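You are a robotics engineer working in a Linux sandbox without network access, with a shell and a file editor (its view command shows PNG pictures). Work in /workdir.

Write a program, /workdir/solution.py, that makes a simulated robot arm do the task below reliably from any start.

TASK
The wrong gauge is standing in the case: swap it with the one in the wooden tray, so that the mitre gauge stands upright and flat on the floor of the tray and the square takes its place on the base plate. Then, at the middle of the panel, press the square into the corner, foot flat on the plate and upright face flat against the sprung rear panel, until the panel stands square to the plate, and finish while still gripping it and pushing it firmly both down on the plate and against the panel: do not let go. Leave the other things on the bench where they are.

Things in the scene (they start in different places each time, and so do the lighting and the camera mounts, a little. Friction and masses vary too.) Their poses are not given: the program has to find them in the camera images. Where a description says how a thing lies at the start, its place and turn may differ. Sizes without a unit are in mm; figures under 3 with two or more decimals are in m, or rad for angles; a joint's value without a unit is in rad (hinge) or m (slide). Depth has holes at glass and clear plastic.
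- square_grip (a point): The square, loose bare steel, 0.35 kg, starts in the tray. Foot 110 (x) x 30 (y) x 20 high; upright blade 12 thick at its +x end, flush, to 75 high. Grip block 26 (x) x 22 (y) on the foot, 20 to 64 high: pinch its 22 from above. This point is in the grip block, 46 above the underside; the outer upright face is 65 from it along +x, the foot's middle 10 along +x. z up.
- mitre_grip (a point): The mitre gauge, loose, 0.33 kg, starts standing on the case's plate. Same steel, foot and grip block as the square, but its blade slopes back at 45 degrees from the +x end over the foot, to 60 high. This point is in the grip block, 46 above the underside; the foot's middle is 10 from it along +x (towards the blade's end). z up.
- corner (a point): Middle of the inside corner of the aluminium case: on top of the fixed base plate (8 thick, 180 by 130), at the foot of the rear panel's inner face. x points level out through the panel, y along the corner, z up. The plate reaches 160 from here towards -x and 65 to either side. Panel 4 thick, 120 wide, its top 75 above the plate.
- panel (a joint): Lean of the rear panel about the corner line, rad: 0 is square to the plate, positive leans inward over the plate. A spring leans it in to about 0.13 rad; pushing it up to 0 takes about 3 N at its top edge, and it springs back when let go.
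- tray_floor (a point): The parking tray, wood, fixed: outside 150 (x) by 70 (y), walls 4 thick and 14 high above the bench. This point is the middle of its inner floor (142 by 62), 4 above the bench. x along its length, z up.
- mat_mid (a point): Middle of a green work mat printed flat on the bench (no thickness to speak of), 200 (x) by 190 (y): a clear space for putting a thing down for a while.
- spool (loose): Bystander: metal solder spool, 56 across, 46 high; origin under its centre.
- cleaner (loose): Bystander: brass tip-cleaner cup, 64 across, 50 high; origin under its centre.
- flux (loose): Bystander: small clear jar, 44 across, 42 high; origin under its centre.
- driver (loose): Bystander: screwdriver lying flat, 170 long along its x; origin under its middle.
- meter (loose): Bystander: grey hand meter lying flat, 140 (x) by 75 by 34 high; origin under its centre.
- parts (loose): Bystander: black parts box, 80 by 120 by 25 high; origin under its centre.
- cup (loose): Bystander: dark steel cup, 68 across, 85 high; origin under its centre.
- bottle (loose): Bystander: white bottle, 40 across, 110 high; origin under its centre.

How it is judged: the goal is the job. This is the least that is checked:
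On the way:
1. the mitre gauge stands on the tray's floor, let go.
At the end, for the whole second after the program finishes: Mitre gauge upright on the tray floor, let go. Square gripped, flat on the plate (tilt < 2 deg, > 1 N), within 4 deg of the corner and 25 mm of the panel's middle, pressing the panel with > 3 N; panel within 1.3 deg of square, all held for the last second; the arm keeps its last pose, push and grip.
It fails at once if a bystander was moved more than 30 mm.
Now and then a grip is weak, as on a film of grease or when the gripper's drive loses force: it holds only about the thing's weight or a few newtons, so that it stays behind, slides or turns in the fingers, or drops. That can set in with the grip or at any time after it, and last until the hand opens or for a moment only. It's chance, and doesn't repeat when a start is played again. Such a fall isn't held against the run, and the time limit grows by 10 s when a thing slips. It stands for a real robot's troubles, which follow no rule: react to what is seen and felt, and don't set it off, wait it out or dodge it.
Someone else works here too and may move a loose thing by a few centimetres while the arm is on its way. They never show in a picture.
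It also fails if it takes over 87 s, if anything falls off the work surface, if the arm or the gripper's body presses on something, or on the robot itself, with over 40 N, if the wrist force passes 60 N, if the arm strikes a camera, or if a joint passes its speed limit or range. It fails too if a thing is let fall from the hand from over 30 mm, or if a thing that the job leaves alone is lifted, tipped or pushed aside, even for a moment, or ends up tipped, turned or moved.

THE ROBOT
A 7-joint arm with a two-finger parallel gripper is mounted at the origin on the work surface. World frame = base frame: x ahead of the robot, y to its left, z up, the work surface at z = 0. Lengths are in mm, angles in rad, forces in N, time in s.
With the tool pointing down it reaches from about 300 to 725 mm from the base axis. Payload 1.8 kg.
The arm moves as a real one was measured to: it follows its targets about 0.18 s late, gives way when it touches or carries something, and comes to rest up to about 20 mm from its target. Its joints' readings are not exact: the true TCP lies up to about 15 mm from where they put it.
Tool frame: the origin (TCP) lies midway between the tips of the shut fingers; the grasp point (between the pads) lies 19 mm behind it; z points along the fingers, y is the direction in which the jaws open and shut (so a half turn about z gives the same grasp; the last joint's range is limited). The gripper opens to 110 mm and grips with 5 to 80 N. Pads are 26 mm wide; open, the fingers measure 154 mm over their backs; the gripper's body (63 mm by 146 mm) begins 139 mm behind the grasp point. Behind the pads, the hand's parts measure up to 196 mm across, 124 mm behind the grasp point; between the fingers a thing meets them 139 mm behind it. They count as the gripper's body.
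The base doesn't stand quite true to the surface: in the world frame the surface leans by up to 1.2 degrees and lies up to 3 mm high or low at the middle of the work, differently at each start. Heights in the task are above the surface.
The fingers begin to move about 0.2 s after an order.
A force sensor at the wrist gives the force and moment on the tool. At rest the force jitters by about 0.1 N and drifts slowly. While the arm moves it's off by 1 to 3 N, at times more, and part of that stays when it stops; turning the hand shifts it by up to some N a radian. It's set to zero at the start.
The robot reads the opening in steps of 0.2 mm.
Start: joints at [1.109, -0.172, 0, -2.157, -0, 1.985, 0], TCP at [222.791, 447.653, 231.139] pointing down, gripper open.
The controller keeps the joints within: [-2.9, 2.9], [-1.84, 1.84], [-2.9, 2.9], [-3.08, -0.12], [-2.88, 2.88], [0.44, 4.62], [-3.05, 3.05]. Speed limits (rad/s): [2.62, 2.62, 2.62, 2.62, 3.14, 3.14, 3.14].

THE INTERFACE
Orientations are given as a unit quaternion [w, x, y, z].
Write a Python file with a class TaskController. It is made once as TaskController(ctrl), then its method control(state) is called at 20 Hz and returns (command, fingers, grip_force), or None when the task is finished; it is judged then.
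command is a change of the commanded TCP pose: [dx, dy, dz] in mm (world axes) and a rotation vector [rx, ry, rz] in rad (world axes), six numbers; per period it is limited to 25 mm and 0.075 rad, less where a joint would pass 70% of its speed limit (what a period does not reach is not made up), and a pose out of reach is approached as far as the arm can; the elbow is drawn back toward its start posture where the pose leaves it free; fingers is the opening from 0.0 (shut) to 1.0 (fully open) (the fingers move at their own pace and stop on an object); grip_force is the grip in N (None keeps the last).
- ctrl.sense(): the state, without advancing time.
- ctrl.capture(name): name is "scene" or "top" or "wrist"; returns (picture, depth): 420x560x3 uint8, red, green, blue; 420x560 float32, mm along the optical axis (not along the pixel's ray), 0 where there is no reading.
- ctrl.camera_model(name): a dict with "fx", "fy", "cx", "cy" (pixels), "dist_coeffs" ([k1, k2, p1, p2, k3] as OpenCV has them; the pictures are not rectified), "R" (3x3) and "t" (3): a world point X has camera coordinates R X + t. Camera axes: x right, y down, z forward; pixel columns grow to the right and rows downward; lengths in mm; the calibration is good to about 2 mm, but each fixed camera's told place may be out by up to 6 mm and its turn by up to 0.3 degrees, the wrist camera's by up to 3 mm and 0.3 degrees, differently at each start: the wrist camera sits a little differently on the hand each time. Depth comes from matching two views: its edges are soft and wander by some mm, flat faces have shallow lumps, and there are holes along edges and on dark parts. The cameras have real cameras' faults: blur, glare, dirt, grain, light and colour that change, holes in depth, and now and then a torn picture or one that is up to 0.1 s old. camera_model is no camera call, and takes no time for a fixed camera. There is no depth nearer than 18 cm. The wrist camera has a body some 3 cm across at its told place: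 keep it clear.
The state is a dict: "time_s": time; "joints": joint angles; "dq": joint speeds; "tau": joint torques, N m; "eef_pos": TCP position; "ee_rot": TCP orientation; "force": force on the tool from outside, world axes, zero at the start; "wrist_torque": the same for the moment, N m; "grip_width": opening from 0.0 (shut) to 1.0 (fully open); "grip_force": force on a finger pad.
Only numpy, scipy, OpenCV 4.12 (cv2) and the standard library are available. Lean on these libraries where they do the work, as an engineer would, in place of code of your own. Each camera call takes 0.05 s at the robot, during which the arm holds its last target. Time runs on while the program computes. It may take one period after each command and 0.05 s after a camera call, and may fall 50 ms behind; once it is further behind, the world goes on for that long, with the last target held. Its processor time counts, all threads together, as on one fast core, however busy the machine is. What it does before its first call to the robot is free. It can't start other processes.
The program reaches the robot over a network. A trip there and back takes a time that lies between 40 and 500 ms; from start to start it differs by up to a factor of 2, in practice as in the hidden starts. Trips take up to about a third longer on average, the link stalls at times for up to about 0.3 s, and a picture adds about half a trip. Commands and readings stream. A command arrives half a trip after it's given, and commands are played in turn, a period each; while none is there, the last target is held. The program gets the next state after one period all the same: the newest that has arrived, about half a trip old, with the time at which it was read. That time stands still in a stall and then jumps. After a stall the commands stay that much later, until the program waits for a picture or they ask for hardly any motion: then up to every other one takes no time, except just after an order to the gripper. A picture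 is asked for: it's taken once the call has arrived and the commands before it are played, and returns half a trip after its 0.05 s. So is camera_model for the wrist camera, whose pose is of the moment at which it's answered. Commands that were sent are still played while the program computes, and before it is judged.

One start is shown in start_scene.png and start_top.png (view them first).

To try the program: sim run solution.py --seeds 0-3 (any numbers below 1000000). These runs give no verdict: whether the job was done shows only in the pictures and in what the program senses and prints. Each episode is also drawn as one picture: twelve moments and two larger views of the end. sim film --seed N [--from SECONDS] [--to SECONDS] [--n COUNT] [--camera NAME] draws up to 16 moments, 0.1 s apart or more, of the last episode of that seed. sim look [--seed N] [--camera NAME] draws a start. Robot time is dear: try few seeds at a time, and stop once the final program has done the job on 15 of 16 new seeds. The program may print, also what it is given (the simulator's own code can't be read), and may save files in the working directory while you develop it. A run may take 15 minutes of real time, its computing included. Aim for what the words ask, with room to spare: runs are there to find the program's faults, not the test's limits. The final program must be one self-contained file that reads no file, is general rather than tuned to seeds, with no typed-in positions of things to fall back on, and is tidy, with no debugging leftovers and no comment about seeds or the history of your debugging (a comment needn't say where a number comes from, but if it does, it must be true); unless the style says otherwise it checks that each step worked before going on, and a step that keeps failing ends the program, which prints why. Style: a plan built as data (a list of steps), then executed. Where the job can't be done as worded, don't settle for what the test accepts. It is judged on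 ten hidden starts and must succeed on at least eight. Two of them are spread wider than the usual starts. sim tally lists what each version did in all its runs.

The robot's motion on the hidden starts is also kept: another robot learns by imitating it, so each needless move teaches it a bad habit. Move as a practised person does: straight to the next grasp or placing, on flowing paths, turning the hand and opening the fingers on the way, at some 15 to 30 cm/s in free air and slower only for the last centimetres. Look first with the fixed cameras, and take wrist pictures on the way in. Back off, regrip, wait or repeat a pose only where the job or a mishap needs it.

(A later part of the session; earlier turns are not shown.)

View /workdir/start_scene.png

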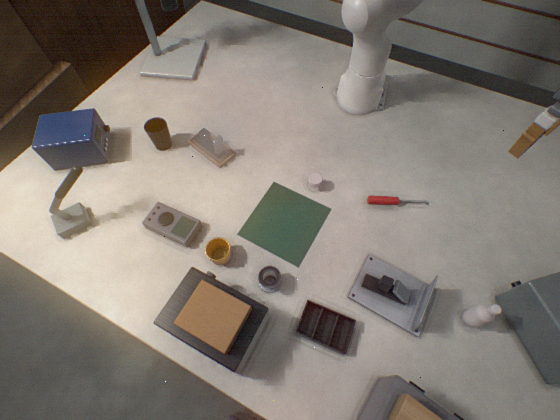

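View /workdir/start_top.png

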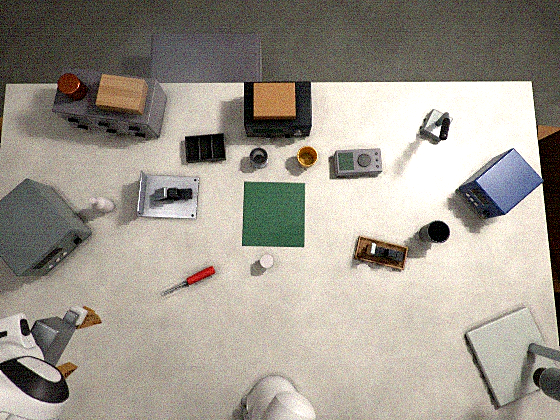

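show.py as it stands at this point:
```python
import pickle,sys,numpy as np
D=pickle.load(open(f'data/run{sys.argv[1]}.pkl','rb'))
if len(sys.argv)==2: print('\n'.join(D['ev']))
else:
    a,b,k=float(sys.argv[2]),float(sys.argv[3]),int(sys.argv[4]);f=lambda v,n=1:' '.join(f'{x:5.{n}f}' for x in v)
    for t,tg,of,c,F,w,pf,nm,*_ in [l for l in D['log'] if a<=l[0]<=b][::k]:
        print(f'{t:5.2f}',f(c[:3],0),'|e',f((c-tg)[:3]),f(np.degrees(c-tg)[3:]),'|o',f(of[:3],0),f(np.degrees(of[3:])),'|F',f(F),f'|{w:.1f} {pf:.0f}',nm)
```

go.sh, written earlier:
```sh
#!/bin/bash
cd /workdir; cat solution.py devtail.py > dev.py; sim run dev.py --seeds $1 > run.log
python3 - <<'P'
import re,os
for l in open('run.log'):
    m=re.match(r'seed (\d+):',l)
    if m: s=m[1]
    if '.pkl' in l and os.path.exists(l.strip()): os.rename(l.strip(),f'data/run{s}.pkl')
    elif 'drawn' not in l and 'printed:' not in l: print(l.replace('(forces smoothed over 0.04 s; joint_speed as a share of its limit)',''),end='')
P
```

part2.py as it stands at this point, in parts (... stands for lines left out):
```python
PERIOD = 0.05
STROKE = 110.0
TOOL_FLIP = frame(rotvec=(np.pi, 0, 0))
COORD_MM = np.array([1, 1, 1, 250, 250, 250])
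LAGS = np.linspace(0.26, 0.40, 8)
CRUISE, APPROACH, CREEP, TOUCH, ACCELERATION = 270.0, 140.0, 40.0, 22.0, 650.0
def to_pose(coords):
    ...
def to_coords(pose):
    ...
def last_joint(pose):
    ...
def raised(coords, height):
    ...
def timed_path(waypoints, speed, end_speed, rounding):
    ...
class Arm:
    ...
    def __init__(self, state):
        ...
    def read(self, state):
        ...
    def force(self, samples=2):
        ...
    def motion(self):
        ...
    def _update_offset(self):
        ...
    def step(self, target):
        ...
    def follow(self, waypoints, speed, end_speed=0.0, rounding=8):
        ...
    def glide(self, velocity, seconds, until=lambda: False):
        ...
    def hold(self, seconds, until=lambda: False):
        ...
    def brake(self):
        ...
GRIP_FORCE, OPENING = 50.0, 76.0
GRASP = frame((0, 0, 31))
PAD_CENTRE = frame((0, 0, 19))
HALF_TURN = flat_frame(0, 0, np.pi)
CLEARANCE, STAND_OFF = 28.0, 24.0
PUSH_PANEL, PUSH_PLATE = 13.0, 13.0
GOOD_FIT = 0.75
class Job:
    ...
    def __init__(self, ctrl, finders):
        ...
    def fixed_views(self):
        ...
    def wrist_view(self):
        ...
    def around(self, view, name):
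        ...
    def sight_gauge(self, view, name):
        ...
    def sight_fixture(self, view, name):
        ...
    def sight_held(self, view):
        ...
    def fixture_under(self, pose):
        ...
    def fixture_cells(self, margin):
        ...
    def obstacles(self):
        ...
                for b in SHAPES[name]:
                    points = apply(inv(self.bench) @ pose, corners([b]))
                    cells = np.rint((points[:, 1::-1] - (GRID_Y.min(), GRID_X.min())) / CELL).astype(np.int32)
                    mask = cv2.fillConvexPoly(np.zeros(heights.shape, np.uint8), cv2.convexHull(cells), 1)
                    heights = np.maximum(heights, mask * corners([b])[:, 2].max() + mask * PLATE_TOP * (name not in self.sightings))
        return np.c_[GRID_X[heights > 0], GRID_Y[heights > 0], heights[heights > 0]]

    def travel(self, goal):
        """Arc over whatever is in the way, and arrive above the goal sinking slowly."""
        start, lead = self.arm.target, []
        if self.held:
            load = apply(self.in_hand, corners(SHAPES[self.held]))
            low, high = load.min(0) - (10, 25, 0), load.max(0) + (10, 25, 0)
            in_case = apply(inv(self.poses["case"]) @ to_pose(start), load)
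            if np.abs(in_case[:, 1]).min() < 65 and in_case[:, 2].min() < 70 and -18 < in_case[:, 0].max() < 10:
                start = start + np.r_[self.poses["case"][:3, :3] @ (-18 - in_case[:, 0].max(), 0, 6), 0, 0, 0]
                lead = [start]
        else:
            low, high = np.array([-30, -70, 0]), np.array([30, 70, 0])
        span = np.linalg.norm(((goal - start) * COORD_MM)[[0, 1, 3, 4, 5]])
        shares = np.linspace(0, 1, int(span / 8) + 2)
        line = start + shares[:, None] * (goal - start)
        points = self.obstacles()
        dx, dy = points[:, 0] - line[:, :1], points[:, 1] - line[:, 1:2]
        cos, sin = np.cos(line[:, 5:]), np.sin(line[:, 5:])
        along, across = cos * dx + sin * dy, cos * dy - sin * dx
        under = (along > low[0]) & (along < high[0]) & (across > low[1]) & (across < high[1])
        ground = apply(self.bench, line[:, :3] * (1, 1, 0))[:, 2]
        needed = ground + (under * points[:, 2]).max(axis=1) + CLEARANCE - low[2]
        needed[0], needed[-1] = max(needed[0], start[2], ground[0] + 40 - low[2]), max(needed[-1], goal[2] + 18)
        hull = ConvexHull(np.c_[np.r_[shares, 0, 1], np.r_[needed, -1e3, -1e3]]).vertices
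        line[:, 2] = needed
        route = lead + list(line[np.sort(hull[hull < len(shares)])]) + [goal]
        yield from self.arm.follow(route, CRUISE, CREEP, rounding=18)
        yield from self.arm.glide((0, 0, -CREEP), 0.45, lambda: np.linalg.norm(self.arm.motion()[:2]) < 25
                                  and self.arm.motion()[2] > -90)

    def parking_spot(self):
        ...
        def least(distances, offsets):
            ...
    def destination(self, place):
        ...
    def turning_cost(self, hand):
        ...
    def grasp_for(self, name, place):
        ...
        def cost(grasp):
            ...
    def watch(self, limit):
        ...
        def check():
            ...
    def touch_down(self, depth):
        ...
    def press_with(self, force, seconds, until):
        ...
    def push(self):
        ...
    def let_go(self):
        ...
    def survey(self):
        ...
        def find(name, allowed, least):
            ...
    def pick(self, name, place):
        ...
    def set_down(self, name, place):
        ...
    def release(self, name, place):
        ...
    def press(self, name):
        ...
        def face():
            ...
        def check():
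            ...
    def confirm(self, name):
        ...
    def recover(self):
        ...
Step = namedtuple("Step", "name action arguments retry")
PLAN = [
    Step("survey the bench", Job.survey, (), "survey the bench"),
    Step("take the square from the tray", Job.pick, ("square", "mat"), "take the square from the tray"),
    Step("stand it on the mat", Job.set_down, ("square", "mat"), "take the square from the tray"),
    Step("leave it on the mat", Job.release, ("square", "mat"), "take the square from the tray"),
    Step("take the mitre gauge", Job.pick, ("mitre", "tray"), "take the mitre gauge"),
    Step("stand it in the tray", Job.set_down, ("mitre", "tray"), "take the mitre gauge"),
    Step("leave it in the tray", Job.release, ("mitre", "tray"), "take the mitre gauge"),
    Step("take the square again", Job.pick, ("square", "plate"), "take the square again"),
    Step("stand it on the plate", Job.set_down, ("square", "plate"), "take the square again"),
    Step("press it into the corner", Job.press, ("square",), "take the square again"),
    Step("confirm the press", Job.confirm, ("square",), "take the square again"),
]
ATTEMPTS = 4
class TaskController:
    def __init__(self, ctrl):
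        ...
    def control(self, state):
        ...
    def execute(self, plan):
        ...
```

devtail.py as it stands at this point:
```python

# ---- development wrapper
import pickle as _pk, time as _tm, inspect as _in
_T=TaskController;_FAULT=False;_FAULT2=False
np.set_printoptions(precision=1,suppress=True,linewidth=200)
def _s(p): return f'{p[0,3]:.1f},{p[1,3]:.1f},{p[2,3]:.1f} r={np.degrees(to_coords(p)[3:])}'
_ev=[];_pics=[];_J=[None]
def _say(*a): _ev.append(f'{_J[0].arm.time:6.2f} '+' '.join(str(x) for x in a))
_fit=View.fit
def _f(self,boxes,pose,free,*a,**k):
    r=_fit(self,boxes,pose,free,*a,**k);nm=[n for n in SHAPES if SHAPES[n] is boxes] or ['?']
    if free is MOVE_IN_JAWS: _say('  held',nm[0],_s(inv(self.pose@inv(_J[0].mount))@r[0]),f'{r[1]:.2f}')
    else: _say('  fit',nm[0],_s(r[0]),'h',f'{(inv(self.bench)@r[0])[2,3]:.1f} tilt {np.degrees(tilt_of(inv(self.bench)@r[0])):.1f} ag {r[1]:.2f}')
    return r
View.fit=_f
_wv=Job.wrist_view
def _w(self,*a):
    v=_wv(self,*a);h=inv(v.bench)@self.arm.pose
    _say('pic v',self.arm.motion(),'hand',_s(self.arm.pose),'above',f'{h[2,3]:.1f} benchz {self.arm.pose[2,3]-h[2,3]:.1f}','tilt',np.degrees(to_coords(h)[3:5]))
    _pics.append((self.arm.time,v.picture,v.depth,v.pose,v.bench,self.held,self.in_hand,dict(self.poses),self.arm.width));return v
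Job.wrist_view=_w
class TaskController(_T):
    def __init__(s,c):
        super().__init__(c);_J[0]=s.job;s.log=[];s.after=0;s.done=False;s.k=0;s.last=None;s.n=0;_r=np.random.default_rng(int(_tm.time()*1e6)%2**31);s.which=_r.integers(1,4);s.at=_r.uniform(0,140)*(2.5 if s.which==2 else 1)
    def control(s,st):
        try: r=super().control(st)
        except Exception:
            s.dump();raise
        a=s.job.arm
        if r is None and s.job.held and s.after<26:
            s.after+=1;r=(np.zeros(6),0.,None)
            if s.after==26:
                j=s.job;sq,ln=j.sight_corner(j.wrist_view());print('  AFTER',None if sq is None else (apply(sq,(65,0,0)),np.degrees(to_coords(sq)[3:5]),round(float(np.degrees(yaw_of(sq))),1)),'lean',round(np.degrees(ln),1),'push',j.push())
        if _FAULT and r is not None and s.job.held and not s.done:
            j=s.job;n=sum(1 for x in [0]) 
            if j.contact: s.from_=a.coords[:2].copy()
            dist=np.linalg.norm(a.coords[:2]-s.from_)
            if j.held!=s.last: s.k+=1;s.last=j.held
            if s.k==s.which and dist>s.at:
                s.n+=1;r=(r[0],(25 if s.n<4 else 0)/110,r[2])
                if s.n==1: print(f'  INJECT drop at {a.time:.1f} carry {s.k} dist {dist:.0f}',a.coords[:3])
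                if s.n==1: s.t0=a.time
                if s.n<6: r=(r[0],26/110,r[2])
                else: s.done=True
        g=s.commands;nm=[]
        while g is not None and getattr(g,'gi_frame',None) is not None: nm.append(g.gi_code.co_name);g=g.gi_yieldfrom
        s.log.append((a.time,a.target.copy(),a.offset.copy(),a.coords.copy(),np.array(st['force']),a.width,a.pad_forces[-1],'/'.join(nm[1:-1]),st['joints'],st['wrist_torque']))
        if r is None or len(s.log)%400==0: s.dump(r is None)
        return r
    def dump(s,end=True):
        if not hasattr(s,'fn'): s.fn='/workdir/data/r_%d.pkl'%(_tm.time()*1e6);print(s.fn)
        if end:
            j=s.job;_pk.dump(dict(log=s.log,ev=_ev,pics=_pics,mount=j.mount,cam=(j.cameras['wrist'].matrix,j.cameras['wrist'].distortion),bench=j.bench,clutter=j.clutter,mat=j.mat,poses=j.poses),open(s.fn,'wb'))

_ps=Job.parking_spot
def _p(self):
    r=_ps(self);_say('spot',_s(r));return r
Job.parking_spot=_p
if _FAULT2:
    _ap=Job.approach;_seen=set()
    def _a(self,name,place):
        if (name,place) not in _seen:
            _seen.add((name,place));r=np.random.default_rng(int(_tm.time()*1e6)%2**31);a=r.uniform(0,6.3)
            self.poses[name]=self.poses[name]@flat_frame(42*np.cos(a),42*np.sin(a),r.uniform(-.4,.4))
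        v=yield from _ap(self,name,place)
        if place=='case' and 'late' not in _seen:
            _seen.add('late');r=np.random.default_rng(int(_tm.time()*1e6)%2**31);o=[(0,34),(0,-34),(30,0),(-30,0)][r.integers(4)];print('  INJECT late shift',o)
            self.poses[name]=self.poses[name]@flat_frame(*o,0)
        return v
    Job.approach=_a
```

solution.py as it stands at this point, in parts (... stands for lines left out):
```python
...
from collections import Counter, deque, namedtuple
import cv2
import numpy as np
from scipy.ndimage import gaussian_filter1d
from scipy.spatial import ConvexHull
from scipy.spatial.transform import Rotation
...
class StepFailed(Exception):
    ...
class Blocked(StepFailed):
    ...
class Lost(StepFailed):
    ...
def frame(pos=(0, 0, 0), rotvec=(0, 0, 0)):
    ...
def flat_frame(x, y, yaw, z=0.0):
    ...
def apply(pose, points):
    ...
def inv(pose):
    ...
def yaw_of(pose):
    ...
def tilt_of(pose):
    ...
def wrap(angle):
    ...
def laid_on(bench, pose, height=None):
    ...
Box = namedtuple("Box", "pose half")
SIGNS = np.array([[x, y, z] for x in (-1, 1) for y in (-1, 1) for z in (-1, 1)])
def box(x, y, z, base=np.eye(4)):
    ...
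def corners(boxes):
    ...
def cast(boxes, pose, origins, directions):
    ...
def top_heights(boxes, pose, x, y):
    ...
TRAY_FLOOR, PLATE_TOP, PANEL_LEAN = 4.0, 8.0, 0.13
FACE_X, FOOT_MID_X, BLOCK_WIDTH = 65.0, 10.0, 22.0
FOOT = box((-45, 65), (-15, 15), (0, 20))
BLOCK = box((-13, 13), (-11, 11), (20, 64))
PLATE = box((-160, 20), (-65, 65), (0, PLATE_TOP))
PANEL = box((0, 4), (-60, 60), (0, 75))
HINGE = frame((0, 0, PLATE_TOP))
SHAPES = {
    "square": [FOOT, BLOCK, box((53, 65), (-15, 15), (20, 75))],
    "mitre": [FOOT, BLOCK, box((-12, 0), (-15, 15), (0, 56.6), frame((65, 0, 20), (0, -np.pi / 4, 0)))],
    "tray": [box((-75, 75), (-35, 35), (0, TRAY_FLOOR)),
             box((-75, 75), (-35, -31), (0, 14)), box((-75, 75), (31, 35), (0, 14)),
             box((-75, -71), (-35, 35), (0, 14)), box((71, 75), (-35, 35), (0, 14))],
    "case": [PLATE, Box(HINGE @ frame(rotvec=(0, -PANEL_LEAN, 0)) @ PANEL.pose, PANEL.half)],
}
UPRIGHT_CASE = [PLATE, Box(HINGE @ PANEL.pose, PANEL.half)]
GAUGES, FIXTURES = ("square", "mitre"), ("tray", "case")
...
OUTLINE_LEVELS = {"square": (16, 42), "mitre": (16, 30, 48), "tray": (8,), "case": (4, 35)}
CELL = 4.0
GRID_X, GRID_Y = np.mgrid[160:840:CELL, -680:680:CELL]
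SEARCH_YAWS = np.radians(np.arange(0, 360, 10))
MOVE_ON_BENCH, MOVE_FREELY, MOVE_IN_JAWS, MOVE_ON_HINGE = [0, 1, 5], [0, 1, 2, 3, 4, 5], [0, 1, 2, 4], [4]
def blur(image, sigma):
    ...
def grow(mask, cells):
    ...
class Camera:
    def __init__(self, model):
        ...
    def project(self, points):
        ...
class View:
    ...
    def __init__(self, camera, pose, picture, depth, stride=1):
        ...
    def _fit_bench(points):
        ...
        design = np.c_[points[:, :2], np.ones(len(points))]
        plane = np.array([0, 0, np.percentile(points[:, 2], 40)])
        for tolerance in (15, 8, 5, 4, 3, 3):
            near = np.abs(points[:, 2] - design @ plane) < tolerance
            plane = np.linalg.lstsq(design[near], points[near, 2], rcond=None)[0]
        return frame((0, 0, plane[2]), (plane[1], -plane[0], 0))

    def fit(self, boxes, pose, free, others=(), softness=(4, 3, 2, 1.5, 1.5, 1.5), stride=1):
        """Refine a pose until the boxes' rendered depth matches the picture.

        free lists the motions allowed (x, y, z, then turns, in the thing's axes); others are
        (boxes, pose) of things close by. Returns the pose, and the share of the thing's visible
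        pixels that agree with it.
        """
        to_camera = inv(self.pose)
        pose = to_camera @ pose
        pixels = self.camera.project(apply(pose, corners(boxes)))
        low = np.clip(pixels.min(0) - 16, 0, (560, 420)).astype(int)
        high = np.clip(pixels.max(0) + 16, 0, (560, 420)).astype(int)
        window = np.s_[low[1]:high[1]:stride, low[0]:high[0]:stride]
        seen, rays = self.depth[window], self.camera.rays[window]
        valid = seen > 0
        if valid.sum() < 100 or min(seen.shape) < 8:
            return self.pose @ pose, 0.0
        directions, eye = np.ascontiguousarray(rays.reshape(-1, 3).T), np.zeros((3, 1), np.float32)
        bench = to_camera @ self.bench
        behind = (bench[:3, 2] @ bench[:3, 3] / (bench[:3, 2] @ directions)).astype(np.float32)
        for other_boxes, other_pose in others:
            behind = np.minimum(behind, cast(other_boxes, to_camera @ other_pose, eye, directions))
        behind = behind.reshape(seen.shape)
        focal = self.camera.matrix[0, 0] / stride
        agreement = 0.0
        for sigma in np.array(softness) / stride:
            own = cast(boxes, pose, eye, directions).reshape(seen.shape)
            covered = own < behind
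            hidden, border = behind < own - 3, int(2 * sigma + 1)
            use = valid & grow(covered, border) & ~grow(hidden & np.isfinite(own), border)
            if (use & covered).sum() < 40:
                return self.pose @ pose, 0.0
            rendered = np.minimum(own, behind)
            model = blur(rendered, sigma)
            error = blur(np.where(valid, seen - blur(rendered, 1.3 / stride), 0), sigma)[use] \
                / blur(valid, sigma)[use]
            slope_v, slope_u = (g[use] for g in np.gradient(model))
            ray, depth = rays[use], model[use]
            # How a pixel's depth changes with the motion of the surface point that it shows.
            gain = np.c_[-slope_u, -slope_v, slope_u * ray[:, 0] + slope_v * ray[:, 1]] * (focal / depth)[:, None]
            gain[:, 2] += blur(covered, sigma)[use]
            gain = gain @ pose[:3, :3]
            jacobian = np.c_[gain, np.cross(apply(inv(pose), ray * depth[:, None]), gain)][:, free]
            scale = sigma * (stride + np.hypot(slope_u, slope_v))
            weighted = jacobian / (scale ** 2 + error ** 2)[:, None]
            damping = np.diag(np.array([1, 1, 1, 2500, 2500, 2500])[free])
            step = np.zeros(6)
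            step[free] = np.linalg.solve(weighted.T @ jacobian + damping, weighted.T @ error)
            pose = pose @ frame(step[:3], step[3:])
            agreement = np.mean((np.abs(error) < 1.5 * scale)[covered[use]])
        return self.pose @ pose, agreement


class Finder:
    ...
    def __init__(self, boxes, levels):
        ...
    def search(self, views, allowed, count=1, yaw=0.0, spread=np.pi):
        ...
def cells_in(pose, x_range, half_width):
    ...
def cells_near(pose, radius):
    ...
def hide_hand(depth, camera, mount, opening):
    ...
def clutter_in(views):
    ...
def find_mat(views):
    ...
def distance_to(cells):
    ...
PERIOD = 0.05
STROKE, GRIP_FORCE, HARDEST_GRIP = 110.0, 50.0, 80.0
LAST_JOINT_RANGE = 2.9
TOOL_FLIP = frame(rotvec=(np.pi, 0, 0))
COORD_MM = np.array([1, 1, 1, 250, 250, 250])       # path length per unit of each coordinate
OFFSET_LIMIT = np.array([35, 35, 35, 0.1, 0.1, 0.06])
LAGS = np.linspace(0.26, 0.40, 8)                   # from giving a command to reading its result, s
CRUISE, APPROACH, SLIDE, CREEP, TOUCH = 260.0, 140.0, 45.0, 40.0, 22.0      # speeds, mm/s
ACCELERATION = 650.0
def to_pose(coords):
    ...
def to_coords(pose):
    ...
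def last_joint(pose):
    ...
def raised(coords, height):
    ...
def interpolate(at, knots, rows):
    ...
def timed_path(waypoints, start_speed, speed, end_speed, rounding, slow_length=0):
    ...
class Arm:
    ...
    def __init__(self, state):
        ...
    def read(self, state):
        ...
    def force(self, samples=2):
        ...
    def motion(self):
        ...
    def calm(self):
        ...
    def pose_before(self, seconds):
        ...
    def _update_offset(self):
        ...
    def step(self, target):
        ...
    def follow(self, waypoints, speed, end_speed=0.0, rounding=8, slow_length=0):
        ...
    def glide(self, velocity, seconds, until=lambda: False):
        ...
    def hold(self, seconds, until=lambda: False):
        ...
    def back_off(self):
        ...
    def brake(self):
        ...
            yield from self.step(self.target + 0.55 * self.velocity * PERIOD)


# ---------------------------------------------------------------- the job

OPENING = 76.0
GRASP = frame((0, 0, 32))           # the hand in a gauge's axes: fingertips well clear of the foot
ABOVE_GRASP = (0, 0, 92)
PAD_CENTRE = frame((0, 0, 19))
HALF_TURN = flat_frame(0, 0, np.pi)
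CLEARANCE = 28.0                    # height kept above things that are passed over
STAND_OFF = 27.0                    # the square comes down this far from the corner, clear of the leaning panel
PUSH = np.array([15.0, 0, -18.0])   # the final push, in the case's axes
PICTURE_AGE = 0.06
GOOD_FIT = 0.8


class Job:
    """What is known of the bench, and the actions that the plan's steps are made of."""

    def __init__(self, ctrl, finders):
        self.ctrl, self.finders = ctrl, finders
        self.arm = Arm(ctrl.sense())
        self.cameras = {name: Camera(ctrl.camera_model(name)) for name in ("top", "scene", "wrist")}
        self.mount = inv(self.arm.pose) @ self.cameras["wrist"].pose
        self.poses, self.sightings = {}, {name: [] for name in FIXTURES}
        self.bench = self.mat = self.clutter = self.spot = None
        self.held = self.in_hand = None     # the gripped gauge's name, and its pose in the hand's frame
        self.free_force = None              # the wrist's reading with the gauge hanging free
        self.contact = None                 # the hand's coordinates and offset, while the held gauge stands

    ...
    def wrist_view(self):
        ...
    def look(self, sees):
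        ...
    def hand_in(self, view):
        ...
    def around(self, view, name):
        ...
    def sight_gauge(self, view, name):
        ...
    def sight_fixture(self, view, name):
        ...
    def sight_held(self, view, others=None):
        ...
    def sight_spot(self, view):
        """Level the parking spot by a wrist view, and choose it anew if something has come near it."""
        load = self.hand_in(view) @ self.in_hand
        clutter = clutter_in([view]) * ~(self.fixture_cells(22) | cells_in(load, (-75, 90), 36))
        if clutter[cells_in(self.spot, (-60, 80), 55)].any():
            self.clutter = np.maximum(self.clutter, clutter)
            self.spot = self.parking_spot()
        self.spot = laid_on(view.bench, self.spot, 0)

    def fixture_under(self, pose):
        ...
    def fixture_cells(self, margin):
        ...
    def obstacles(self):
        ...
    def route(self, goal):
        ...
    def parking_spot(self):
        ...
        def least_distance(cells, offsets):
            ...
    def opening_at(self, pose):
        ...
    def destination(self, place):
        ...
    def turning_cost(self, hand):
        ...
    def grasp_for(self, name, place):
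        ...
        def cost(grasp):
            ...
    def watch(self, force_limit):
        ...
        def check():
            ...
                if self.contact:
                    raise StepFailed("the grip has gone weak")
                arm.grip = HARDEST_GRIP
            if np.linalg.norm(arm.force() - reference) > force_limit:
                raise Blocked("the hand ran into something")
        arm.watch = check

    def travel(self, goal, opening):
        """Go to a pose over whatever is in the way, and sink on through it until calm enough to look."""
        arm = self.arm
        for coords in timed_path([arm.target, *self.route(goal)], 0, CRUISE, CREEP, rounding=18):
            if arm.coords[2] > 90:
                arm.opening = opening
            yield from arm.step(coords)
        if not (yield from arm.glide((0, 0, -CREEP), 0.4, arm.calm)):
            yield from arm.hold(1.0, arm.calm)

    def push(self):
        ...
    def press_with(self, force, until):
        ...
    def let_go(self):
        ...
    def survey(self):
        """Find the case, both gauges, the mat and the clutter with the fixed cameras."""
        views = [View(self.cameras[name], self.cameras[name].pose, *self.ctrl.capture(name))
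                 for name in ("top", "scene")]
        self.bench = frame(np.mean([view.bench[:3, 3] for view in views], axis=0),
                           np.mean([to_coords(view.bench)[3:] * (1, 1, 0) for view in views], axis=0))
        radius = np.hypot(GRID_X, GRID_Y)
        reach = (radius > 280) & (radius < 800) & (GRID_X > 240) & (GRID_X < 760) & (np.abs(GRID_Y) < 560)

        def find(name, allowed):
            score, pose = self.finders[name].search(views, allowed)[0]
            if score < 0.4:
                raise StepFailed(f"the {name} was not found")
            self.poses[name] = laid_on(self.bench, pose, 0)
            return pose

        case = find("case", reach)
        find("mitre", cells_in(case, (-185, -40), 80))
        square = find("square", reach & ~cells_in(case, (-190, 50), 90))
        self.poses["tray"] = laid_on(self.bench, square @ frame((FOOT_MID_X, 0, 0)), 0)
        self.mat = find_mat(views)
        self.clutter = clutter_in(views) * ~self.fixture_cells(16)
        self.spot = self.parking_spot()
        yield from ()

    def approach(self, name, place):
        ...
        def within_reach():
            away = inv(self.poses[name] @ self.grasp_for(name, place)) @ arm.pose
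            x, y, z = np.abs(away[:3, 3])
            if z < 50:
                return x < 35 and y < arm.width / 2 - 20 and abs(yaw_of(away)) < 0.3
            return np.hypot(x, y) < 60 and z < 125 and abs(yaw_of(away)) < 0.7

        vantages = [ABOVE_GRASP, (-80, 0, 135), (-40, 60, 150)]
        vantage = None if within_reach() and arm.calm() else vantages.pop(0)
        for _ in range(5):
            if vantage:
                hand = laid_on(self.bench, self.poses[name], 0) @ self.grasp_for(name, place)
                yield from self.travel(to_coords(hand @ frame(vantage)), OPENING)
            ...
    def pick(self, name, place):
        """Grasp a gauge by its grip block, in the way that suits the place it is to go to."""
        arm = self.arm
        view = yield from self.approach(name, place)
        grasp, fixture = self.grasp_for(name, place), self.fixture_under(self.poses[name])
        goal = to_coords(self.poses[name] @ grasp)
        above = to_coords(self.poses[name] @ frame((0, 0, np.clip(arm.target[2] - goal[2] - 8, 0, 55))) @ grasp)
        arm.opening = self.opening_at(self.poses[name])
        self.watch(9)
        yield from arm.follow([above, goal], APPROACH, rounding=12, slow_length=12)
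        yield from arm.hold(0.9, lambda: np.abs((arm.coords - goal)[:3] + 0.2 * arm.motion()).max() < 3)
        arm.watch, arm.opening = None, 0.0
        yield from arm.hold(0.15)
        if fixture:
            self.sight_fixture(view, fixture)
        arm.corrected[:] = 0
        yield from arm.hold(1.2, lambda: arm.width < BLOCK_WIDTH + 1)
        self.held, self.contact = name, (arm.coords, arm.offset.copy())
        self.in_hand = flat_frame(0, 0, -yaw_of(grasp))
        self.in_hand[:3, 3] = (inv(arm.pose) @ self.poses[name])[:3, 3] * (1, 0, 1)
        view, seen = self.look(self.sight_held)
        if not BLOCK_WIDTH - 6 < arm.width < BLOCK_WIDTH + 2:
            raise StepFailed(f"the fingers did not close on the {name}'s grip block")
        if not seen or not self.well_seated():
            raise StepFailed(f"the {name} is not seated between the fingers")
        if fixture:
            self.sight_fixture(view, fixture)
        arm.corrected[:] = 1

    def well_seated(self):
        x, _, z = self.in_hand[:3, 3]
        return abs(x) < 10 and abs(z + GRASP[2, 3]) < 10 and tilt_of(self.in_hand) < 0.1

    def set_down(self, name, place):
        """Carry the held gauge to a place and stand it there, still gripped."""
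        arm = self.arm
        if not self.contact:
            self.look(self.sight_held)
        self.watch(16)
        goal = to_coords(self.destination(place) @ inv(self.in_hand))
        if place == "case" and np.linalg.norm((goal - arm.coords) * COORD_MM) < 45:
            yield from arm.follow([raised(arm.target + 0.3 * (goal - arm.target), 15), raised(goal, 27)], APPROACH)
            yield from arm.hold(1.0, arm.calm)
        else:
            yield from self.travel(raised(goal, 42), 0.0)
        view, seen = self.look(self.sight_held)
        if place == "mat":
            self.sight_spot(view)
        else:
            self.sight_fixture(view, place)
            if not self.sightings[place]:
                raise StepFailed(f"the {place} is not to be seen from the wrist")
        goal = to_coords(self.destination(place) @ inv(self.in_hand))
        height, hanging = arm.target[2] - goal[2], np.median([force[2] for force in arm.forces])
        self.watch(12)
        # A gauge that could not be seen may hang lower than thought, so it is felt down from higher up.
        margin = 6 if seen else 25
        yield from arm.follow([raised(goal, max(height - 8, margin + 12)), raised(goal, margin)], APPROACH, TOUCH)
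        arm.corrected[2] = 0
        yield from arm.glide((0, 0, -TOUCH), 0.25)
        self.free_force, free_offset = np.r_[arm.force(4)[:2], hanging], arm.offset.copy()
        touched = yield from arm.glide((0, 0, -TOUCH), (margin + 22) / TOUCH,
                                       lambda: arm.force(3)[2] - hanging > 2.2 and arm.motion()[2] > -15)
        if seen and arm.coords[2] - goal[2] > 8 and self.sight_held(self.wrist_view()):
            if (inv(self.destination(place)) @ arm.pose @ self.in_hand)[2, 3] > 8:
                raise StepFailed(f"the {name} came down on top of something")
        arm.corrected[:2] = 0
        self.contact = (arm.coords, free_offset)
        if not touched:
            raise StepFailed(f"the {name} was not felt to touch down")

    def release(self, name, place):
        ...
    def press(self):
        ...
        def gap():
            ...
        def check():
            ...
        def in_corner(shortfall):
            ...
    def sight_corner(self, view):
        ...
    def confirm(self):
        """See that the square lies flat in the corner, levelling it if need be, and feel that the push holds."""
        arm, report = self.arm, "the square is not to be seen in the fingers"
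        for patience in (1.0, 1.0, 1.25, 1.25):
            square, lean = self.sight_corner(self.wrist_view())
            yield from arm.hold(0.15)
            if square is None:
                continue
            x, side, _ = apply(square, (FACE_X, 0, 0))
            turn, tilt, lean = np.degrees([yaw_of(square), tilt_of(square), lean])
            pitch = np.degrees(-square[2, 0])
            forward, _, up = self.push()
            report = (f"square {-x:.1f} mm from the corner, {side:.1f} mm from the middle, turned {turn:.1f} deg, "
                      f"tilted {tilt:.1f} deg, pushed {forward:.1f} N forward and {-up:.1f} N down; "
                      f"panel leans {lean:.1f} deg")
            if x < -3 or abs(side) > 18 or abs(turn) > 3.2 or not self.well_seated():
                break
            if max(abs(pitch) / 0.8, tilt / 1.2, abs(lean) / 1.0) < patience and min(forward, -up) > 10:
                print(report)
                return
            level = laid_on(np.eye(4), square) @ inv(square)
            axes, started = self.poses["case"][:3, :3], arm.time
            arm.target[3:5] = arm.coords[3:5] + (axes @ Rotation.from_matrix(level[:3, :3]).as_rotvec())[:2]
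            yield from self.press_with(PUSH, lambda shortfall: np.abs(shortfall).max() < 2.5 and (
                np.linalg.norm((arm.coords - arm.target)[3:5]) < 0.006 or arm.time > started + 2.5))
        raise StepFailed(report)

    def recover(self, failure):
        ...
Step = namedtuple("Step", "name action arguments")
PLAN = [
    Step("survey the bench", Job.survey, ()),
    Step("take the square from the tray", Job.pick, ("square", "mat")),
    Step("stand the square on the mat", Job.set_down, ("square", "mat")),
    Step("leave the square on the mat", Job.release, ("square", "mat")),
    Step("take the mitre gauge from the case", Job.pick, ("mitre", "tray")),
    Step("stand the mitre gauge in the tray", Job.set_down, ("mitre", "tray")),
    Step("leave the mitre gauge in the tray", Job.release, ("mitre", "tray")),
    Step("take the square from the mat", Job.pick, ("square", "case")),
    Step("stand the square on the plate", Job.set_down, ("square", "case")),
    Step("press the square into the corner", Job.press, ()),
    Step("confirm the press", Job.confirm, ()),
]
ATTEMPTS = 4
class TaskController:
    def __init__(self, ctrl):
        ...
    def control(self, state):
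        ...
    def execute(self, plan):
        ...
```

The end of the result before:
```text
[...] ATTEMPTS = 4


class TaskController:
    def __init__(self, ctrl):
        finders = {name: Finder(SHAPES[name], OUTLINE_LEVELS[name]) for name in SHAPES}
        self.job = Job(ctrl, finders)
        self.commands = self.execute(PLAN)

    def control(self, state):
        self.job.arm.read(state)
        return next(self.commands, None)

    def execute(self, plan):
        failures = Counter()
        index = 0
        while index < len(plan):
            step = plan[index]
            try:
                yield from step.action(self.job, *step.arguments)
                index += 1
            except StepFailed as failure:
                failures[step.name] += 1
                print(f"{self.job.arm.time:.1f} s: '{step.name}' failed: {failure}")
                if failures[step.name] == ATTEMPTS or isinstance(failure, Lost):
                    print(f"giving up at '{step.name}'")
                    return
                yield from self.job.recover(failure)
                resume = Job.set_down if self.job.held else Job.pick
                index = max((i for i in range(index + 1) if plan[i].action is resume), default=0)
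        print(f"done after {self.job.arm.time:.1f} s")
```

```bash
cd /workdir; python3 - <<'E'
exec(open('ed.py').read())
rep('''    def fit(self, boxes''','''    def without(self, boxes, pose):
        """The same view with a thing and its soft edges blanked."""
        pixels = self.camera.project(apply(inv(self.pose) @ pose, corners(boxes)))
        thing = cv2.fillConvexPoly(np.zeros(self.depth.shape, np.uint8), cv2.convexHull(pixels.astype(np.int32)), 1)
        return View(self.camera, self.pose, self.picture, np.where(grow(thing, 8), 0, self.depth), stride=2)

    def fit(self, boxes''')
between("        load = self.hand_in(view) @ self.in_hand\n","            self.clutter = np.maximum",'''        below = view.without(SHAPES[self.held], self.hand_in(view) @ self.in_hand)
        clutter = clutter_in([below]) * ~self.fixture_cells(22)
        if clutter[cells_in(self.spot, (-60, 80), 45)].any():
''')
rep("        self.bench = self.mat = self.clutter = self.spot = None\n","        self.bench = self.mat = self.spot = None\n        self.clutter = np.zeros(GRID_X.shape)\n")
rep("def travel(self, goal, opening):","def travel(self, goal):")
rep('''            if arm.coords[2] > 90:
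                arm.opening = opening
''','''            if not self.held and arm.coords[2] > CLUTTER_TOP:
                arm.opening = OPENING
''')
rep("frame(vantage)), OPENING)","frame(vantage)))")
rep("raised(goal, 42), 0.0)","raised(goal, 42))")
rep("ABOVE_GRASP = (0, 0, 92)\nPAD_CENTRE = frame((0, 0, 19))\n","ABOVE_GRASP = (0, 0, 92)            # from where a gauge is looked at on the way in\nPAD_CENTRE = frame((0, 0, 19))\n")
rep("STAND_OFF =","CLUTTER_TOP = 90.0                  # above this the fingers may open fully\nSTAND_OFF =")
rep("PICTURE_AGE = 0.06\nGOOD_FIT = 0.8\n","PICTURE_AGE = 0.06                  # how much older a picture is than the state read after it, s\nGOOD_FIT = 0.8                      # least share of pixels that must agree with a model\n")
s=s.replace("patience","leeway")
rep("        yield from ()\n","        yield from ()   # an action like the others, but without motion\n")
rep('''        if place == "case" and np.linalg.norm((goal - arm.coords) * COORD_MM) < 45:
''','''        if place == "case" and np.linalg.norm((goal - arm.coords) * COORD_MM) < 45:
            # Regripped on the plate: a small lift is enough.
''')
rep('''    def well_seated(self):
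''','''    def well_seated(self):
        """Whether the held gauge sits in the fingers about as it should."""
''')
rep('''        yield from arm.hold(0.15)
        if fixture:
''','''        yield from arm.hold(0.15)
        # The fingers' closing time is used to place the tray or case that the gauge stands in.
        if fixture:
''')
save()
d=open('devtail.py').read()
d=d.replace("_FAULT2=False","_FAULT2=False;_FAULT3=False")
d+='''
if _FAULT3:
    _pr=Job.press
    def _q(self):
        sg=np.random.default_rng(int(_tm.time()*1e6)%2**31).choice([-1,1,1]);print('  INJECT pitch',sg*2)
        self.arm.target[3:5]+=sg*0.035*self.poses['case'][:2,1]
        yield from _pr(self)
    PLAN[-2]=PLAN[-2]._replace(action=_q)
    _sc=Job.sight_corner
    def _c(self,v):
        r=_sc(self,v);print('   corner',round(self.arm.time,1),np.degrees(to_coords(r[0])[3:5]),round(np.degrees(r[1]),1));return r
    Job.sight_corner=_c
'''
open('devtail.py','w').write(d)
E
./go.sh 40-42 3; for s in 40 41 42; do python3 show.py $s | grep spot; done
```

```text
seed 40: ran (34.53 s, 0.69 s of it while the program computed)
  peaks : {'wrist_N': 21.89, 'joint_speed': 0.28}
      INJECT pitch 2
       corner 31.5 [-0.3  0.4] -0.5
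    square 0.0 mm from the corner, -8.4 mm from the middle, turned -0.2 deg, tilted 0.5 deg, pushed 14.6 N forward and 19.7 N down; panel leans -0.5 deg
    done after 31.7 s
       corner 33.1 [-0.2  0.4] -0.5
      AFTER (array([ 0.2, -8.5, -0.4]), array([-0.2,  0.4]), -0.4) lean -0.5 push [ 14.6  -2.1 -19.5]
seed 41: ran (34.01 s, 0.62 s of it while the program computed)
  peaks : {'wrist_N': 21.16, 'joint_speed': 0.38}
      INJECT pitch -2
       corner 31.1 [-0.3  0. ] 0.1
    square 0.1 mm from the corner, -5.5 mm from the middle, turned -0.3 deg, tilted 0.3 deg, pushed 14.3 N forward and 18.6 N down; panel leans 0.1 deg
    done after 31.2 s
       corner 32.6 [-0.2  0. ] 0.1
      AFTER (array([-0.2, -5.7, -0.3]), array([-0.2,  0. ]), -0.4) lean 0.1 push [ 14.1  -2.7 -18.5]
seed 42: ran (34.38 s, 0.69 s of it while the program computed)
  peaks : {'wrist_N': 22.85, 'joint_speed': 0.28}
      INJECT pitch 2
       corner 30.2 [0.2 0.5] -1.1
       corner 31.4 [ 0.1 -0.4] 0.2
    square -0.4 mm from the corner, -0.3 mm from the middle, turned -0.4 deg, tilted 0.4 deg, pushed 15.4 N forward and 18.7 N down; panel leans 0.2 deg
    done after 31.6 s
       corner 33.0 [-0.1 -0.5] 0.4
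      AFTER (array([ 0.1, -0.2,  0.1]), array([-0.1, -0.5]), -0.3) lean 0.4 push [ 15.3  -0.9 -18.6]
3 run
  0.09 spot 487.9,-8.0,-1.7 r=[-0.4  1.  80. ]
  0.09 spot 484.0,4.0,6.0 r=[ -0.9  -0.2 100. ]
  0.08 spot 568.0,-4.0,4.3 r=[  0.5   0.  100. ]
  8.68 spot 616.0,-8.0,4.2 r=[  0.5   0.  102.6]
```

```bash
cd /workdir; cat > sp.py <<'E'
import pickle,sys
from solution import *
T=[]
for sd in sys.argv[1:]:
    D=pickle.load(open(f'data/run{sd}.pkl','rb'));K,dist=D['cam']
    cam=Camera(dict(fx=K[0,0],fy=K[1,1],cx=K[0,2],cy=K[1,2],dist_coeffs=dist,R=np.eye(3),t=np.zeros(3)))
    t,im,d,pose,bench,held,ih,poses,w=[p for p in D['pics'] if p[5]=='square' and abs(p[3][1,3])<170 and p[3][2,3]>268][0]
    load=pose@inv(D['mount'])@ih
    b=View(cam,pose,im,d,2).without(SHAPES['square'],load);c=clutter_in([b]);n=(c[cells_in(load,(-60,80),45)]>0).sum();print(sd,t,n)
    I=cv2.applyColorMap((c*2.5).clip(0,255).astype(np.uint8),cv2.COLORMAP_TURBO);I[c==0]=255;I[cells_in(load,(-60,80),45)&(c==0)]=200
    h=cv2.applyColorMap(np.clip((b.depth-170)*1.5,0,255).astype(np.uint8),cv2.COLORMAP_TURBO);h[b.depth==0]=0
    T.append(np.hstack([im[...,::-1],h,cv2.resize(I[::-1,::-1][10:130,90:250],(560,420),interpolation=0)]))
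cv2.imwrite('a.png',np.vstack(T[:2]))
E
python3 sp.py 42 40 41 30 31 32 33 34 9 10 11 12 13 14 15 16
```

View /workdir/a.png

```text
42 8.6833 13
40 7.8333 0
41 10.55 0
30 9.7833 4
31 7.1917 19
32 8.3833 0
33 8.5917 10
34 9.2417 0
9 7.15 0
10 10.1417 10
11 9.5833 5
12 7.3167 0
13 6.5833 0
14 9.3917 0
15 8.8333 14
16 6.95 0
```

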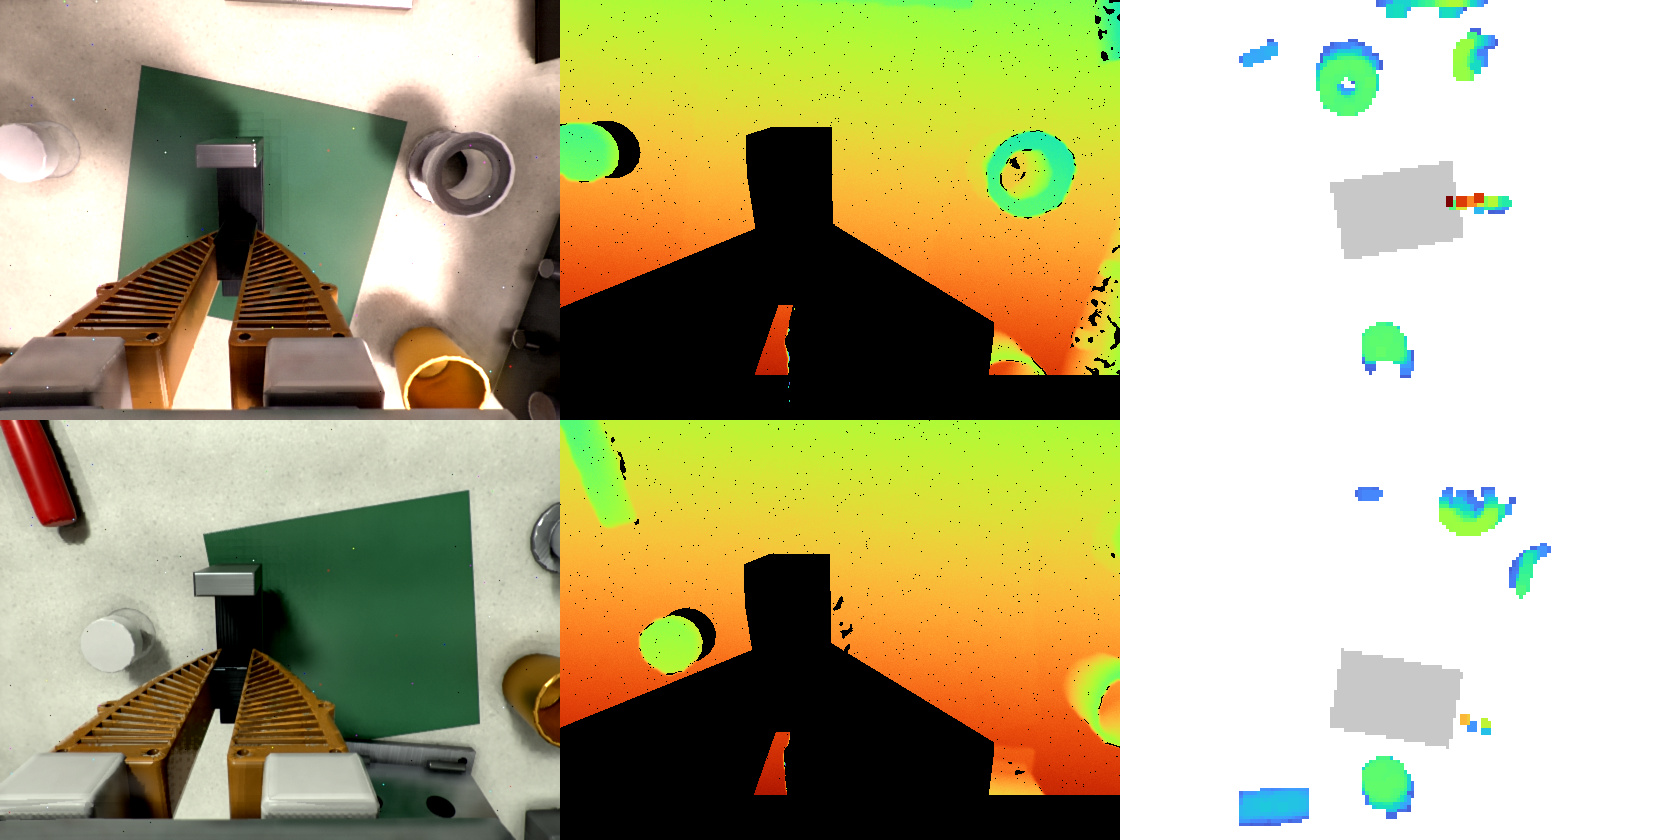

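```bash
cd /workdir; python3 - <<'E'
exec(open('ed.py').read())
between("    def without(","    def fit(",'''    def without_load(self, boxes, pose):
        """The same wrist view with a held thing, and the gap between the fingers behind it, blanked."""
        pixels = self.camera.project(apply(inv(self.pose) @ pose, corners(boxes)))
        outline = cv2.convexHull(np.vstack([pixels, pixels + (0, 420)]).astype(np.int32))
        load = cv2.fillConvexPoly(np.zeros(self.depth.shape, np.uint8), outline, 1)
        return View(self.camera, self.pose, self.picture, np.where(grow(load, 8), 0, self.depth), stride=2)

''')
rep("view.without(","view.without_load(")
save()
E
sed -i 's/\.without(/.without_load(/' sp.py; python3 sp.py 42 40 41 30 31 32 33 34 9 10 11 12 13 14 15 16 | awk '{printf $3" "}'; echo; awk 'length>120' solution.py; sim run solution.py --seeds 100-107 | sed 's/(forces.*limit)//' | grep -v printed: | tee final1.log
```

```text
0 0 0 0 0 0 0 0 0 0 0 0 0 0 0 0 
seed 100: ran (30.65 s, 0.71 s of it while the program computed)
  peaks : {'wrist_N': 19.39, 'joint_speed': 0.32}
    square -1.1 mm from the corner, 2.2 mm from the middle, turned -0.1 deg, tilted 0.6 deg, pushed 14.0 N forward and 17.0 N down; panel leans -0.2 deg
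    done after 29.3 s
seed 101: ran (32.88 s, 0.62 s of it while the program computed)
  peaks : {'wrist_N': 20.68, 'joint_speed': 0.24}
    square 0.1 mm from the corner, -9.3 mm from the middle, turned -0.5 deg, tilted 0.5 deg, pushed 15.1 N forward and 17.8 N down; panel leans -0.1 deg
    done after 31.5 s
seed 102: ran (31.09 s, 0.58 s of it while the program computed)
  peaks : {'wrist_N': 19.6, 'joint_speed': 0.32}
    square -0.4 mm from the corner, 2.0 mm from the middle, turned -0.1 deg, tilted 0.4 deg, pushed 14.8 N forward and 17.6 N down; panel leans -0.1 deg
    done after 29.7 s
seed 103: ran (29.83 s, 0.63 s of it while the program computed)
  peaks : {'wrist_N': 19.59, 'joint_speed': 0.27}
    square -0.2 mm from the corner, -8.4 mm from the middle, turned -0.0 deg, tilted 0.5 deg, pushed 13.6 N forward and 16.9 N down; panel leans -0.4 deg
    done after 28.5 s
seed 104: ran (30.25 s, 0.78 s of it while the program computed)
  peaks : {'wrist_N': 20.86, 'joint_speed': 0.33}
    square -0.6 mm from the corner, -1.9 mm from the middle, turned -0.6 deg, tilted 0.3 deg, pushed 15.5 N forward and 17.0 N down; panel leans -0.4 deg
    done after 28.9 s
seed 105: ran (35.87 s, 0.63 s of it while the program computed)
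  peaks : {'wrist_N': 21.02, 'joint_speed': 0.36}
    square -0.6 mm from the corner, -3.9 mm from the middle, turned -0.4 deg, tilted 0.2 deg, pushed 14.8 N forward and 16.7 N down; panel leans -0.4 deg
    done after 34.5 s
seed 106: ran (32.01 s, 0.59 s of it while the program computed)
  peaks : {'wrist_N': 18.49, 'joint_speed': 0.25}
    square 0.3 mm from the corner, -8.7 mm from the middle, turned -0.6 deg, tilted 0.4 deg, pushed 14.5 N forward and 16.8 N down; panel leans -0.0 deg
    done after 30.7 s
seed 107: ran (29.47 s, 0.61 s of it while the program computed)
  peaks : {'wrist_N': 19.59, 'joint_speed': 0.34}
    square -0.1 mm from the corner, -3.1 mm from the middle, turned -0.5 deg, tilted 0.2 deg, pushed 14.2 N forward and 16.1 N down; panel leans -0.3 deg
    done after 28.1 s
seed 100 drawn, picture: /workdir/pics/film_64_100.png
seed 101 drawn, picture: /workdir/pics/film_64_101.png
seed 102 drawn, picture: /workdir/pics/film_64_102.png
seed 103 drawn, picture: /workdir/pics/film_64_103.png
seed 104 drawn, picture: /workdir/pics/film_64_104.png
seed 105 drawn, picture: /workdir/pics/film_64_105.png
seed 106 drawn, picture: /workdir/pics/film_64_106.png
seed 107 drawn, picture: /workdir/pics/film_64_107.png
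8 run
```

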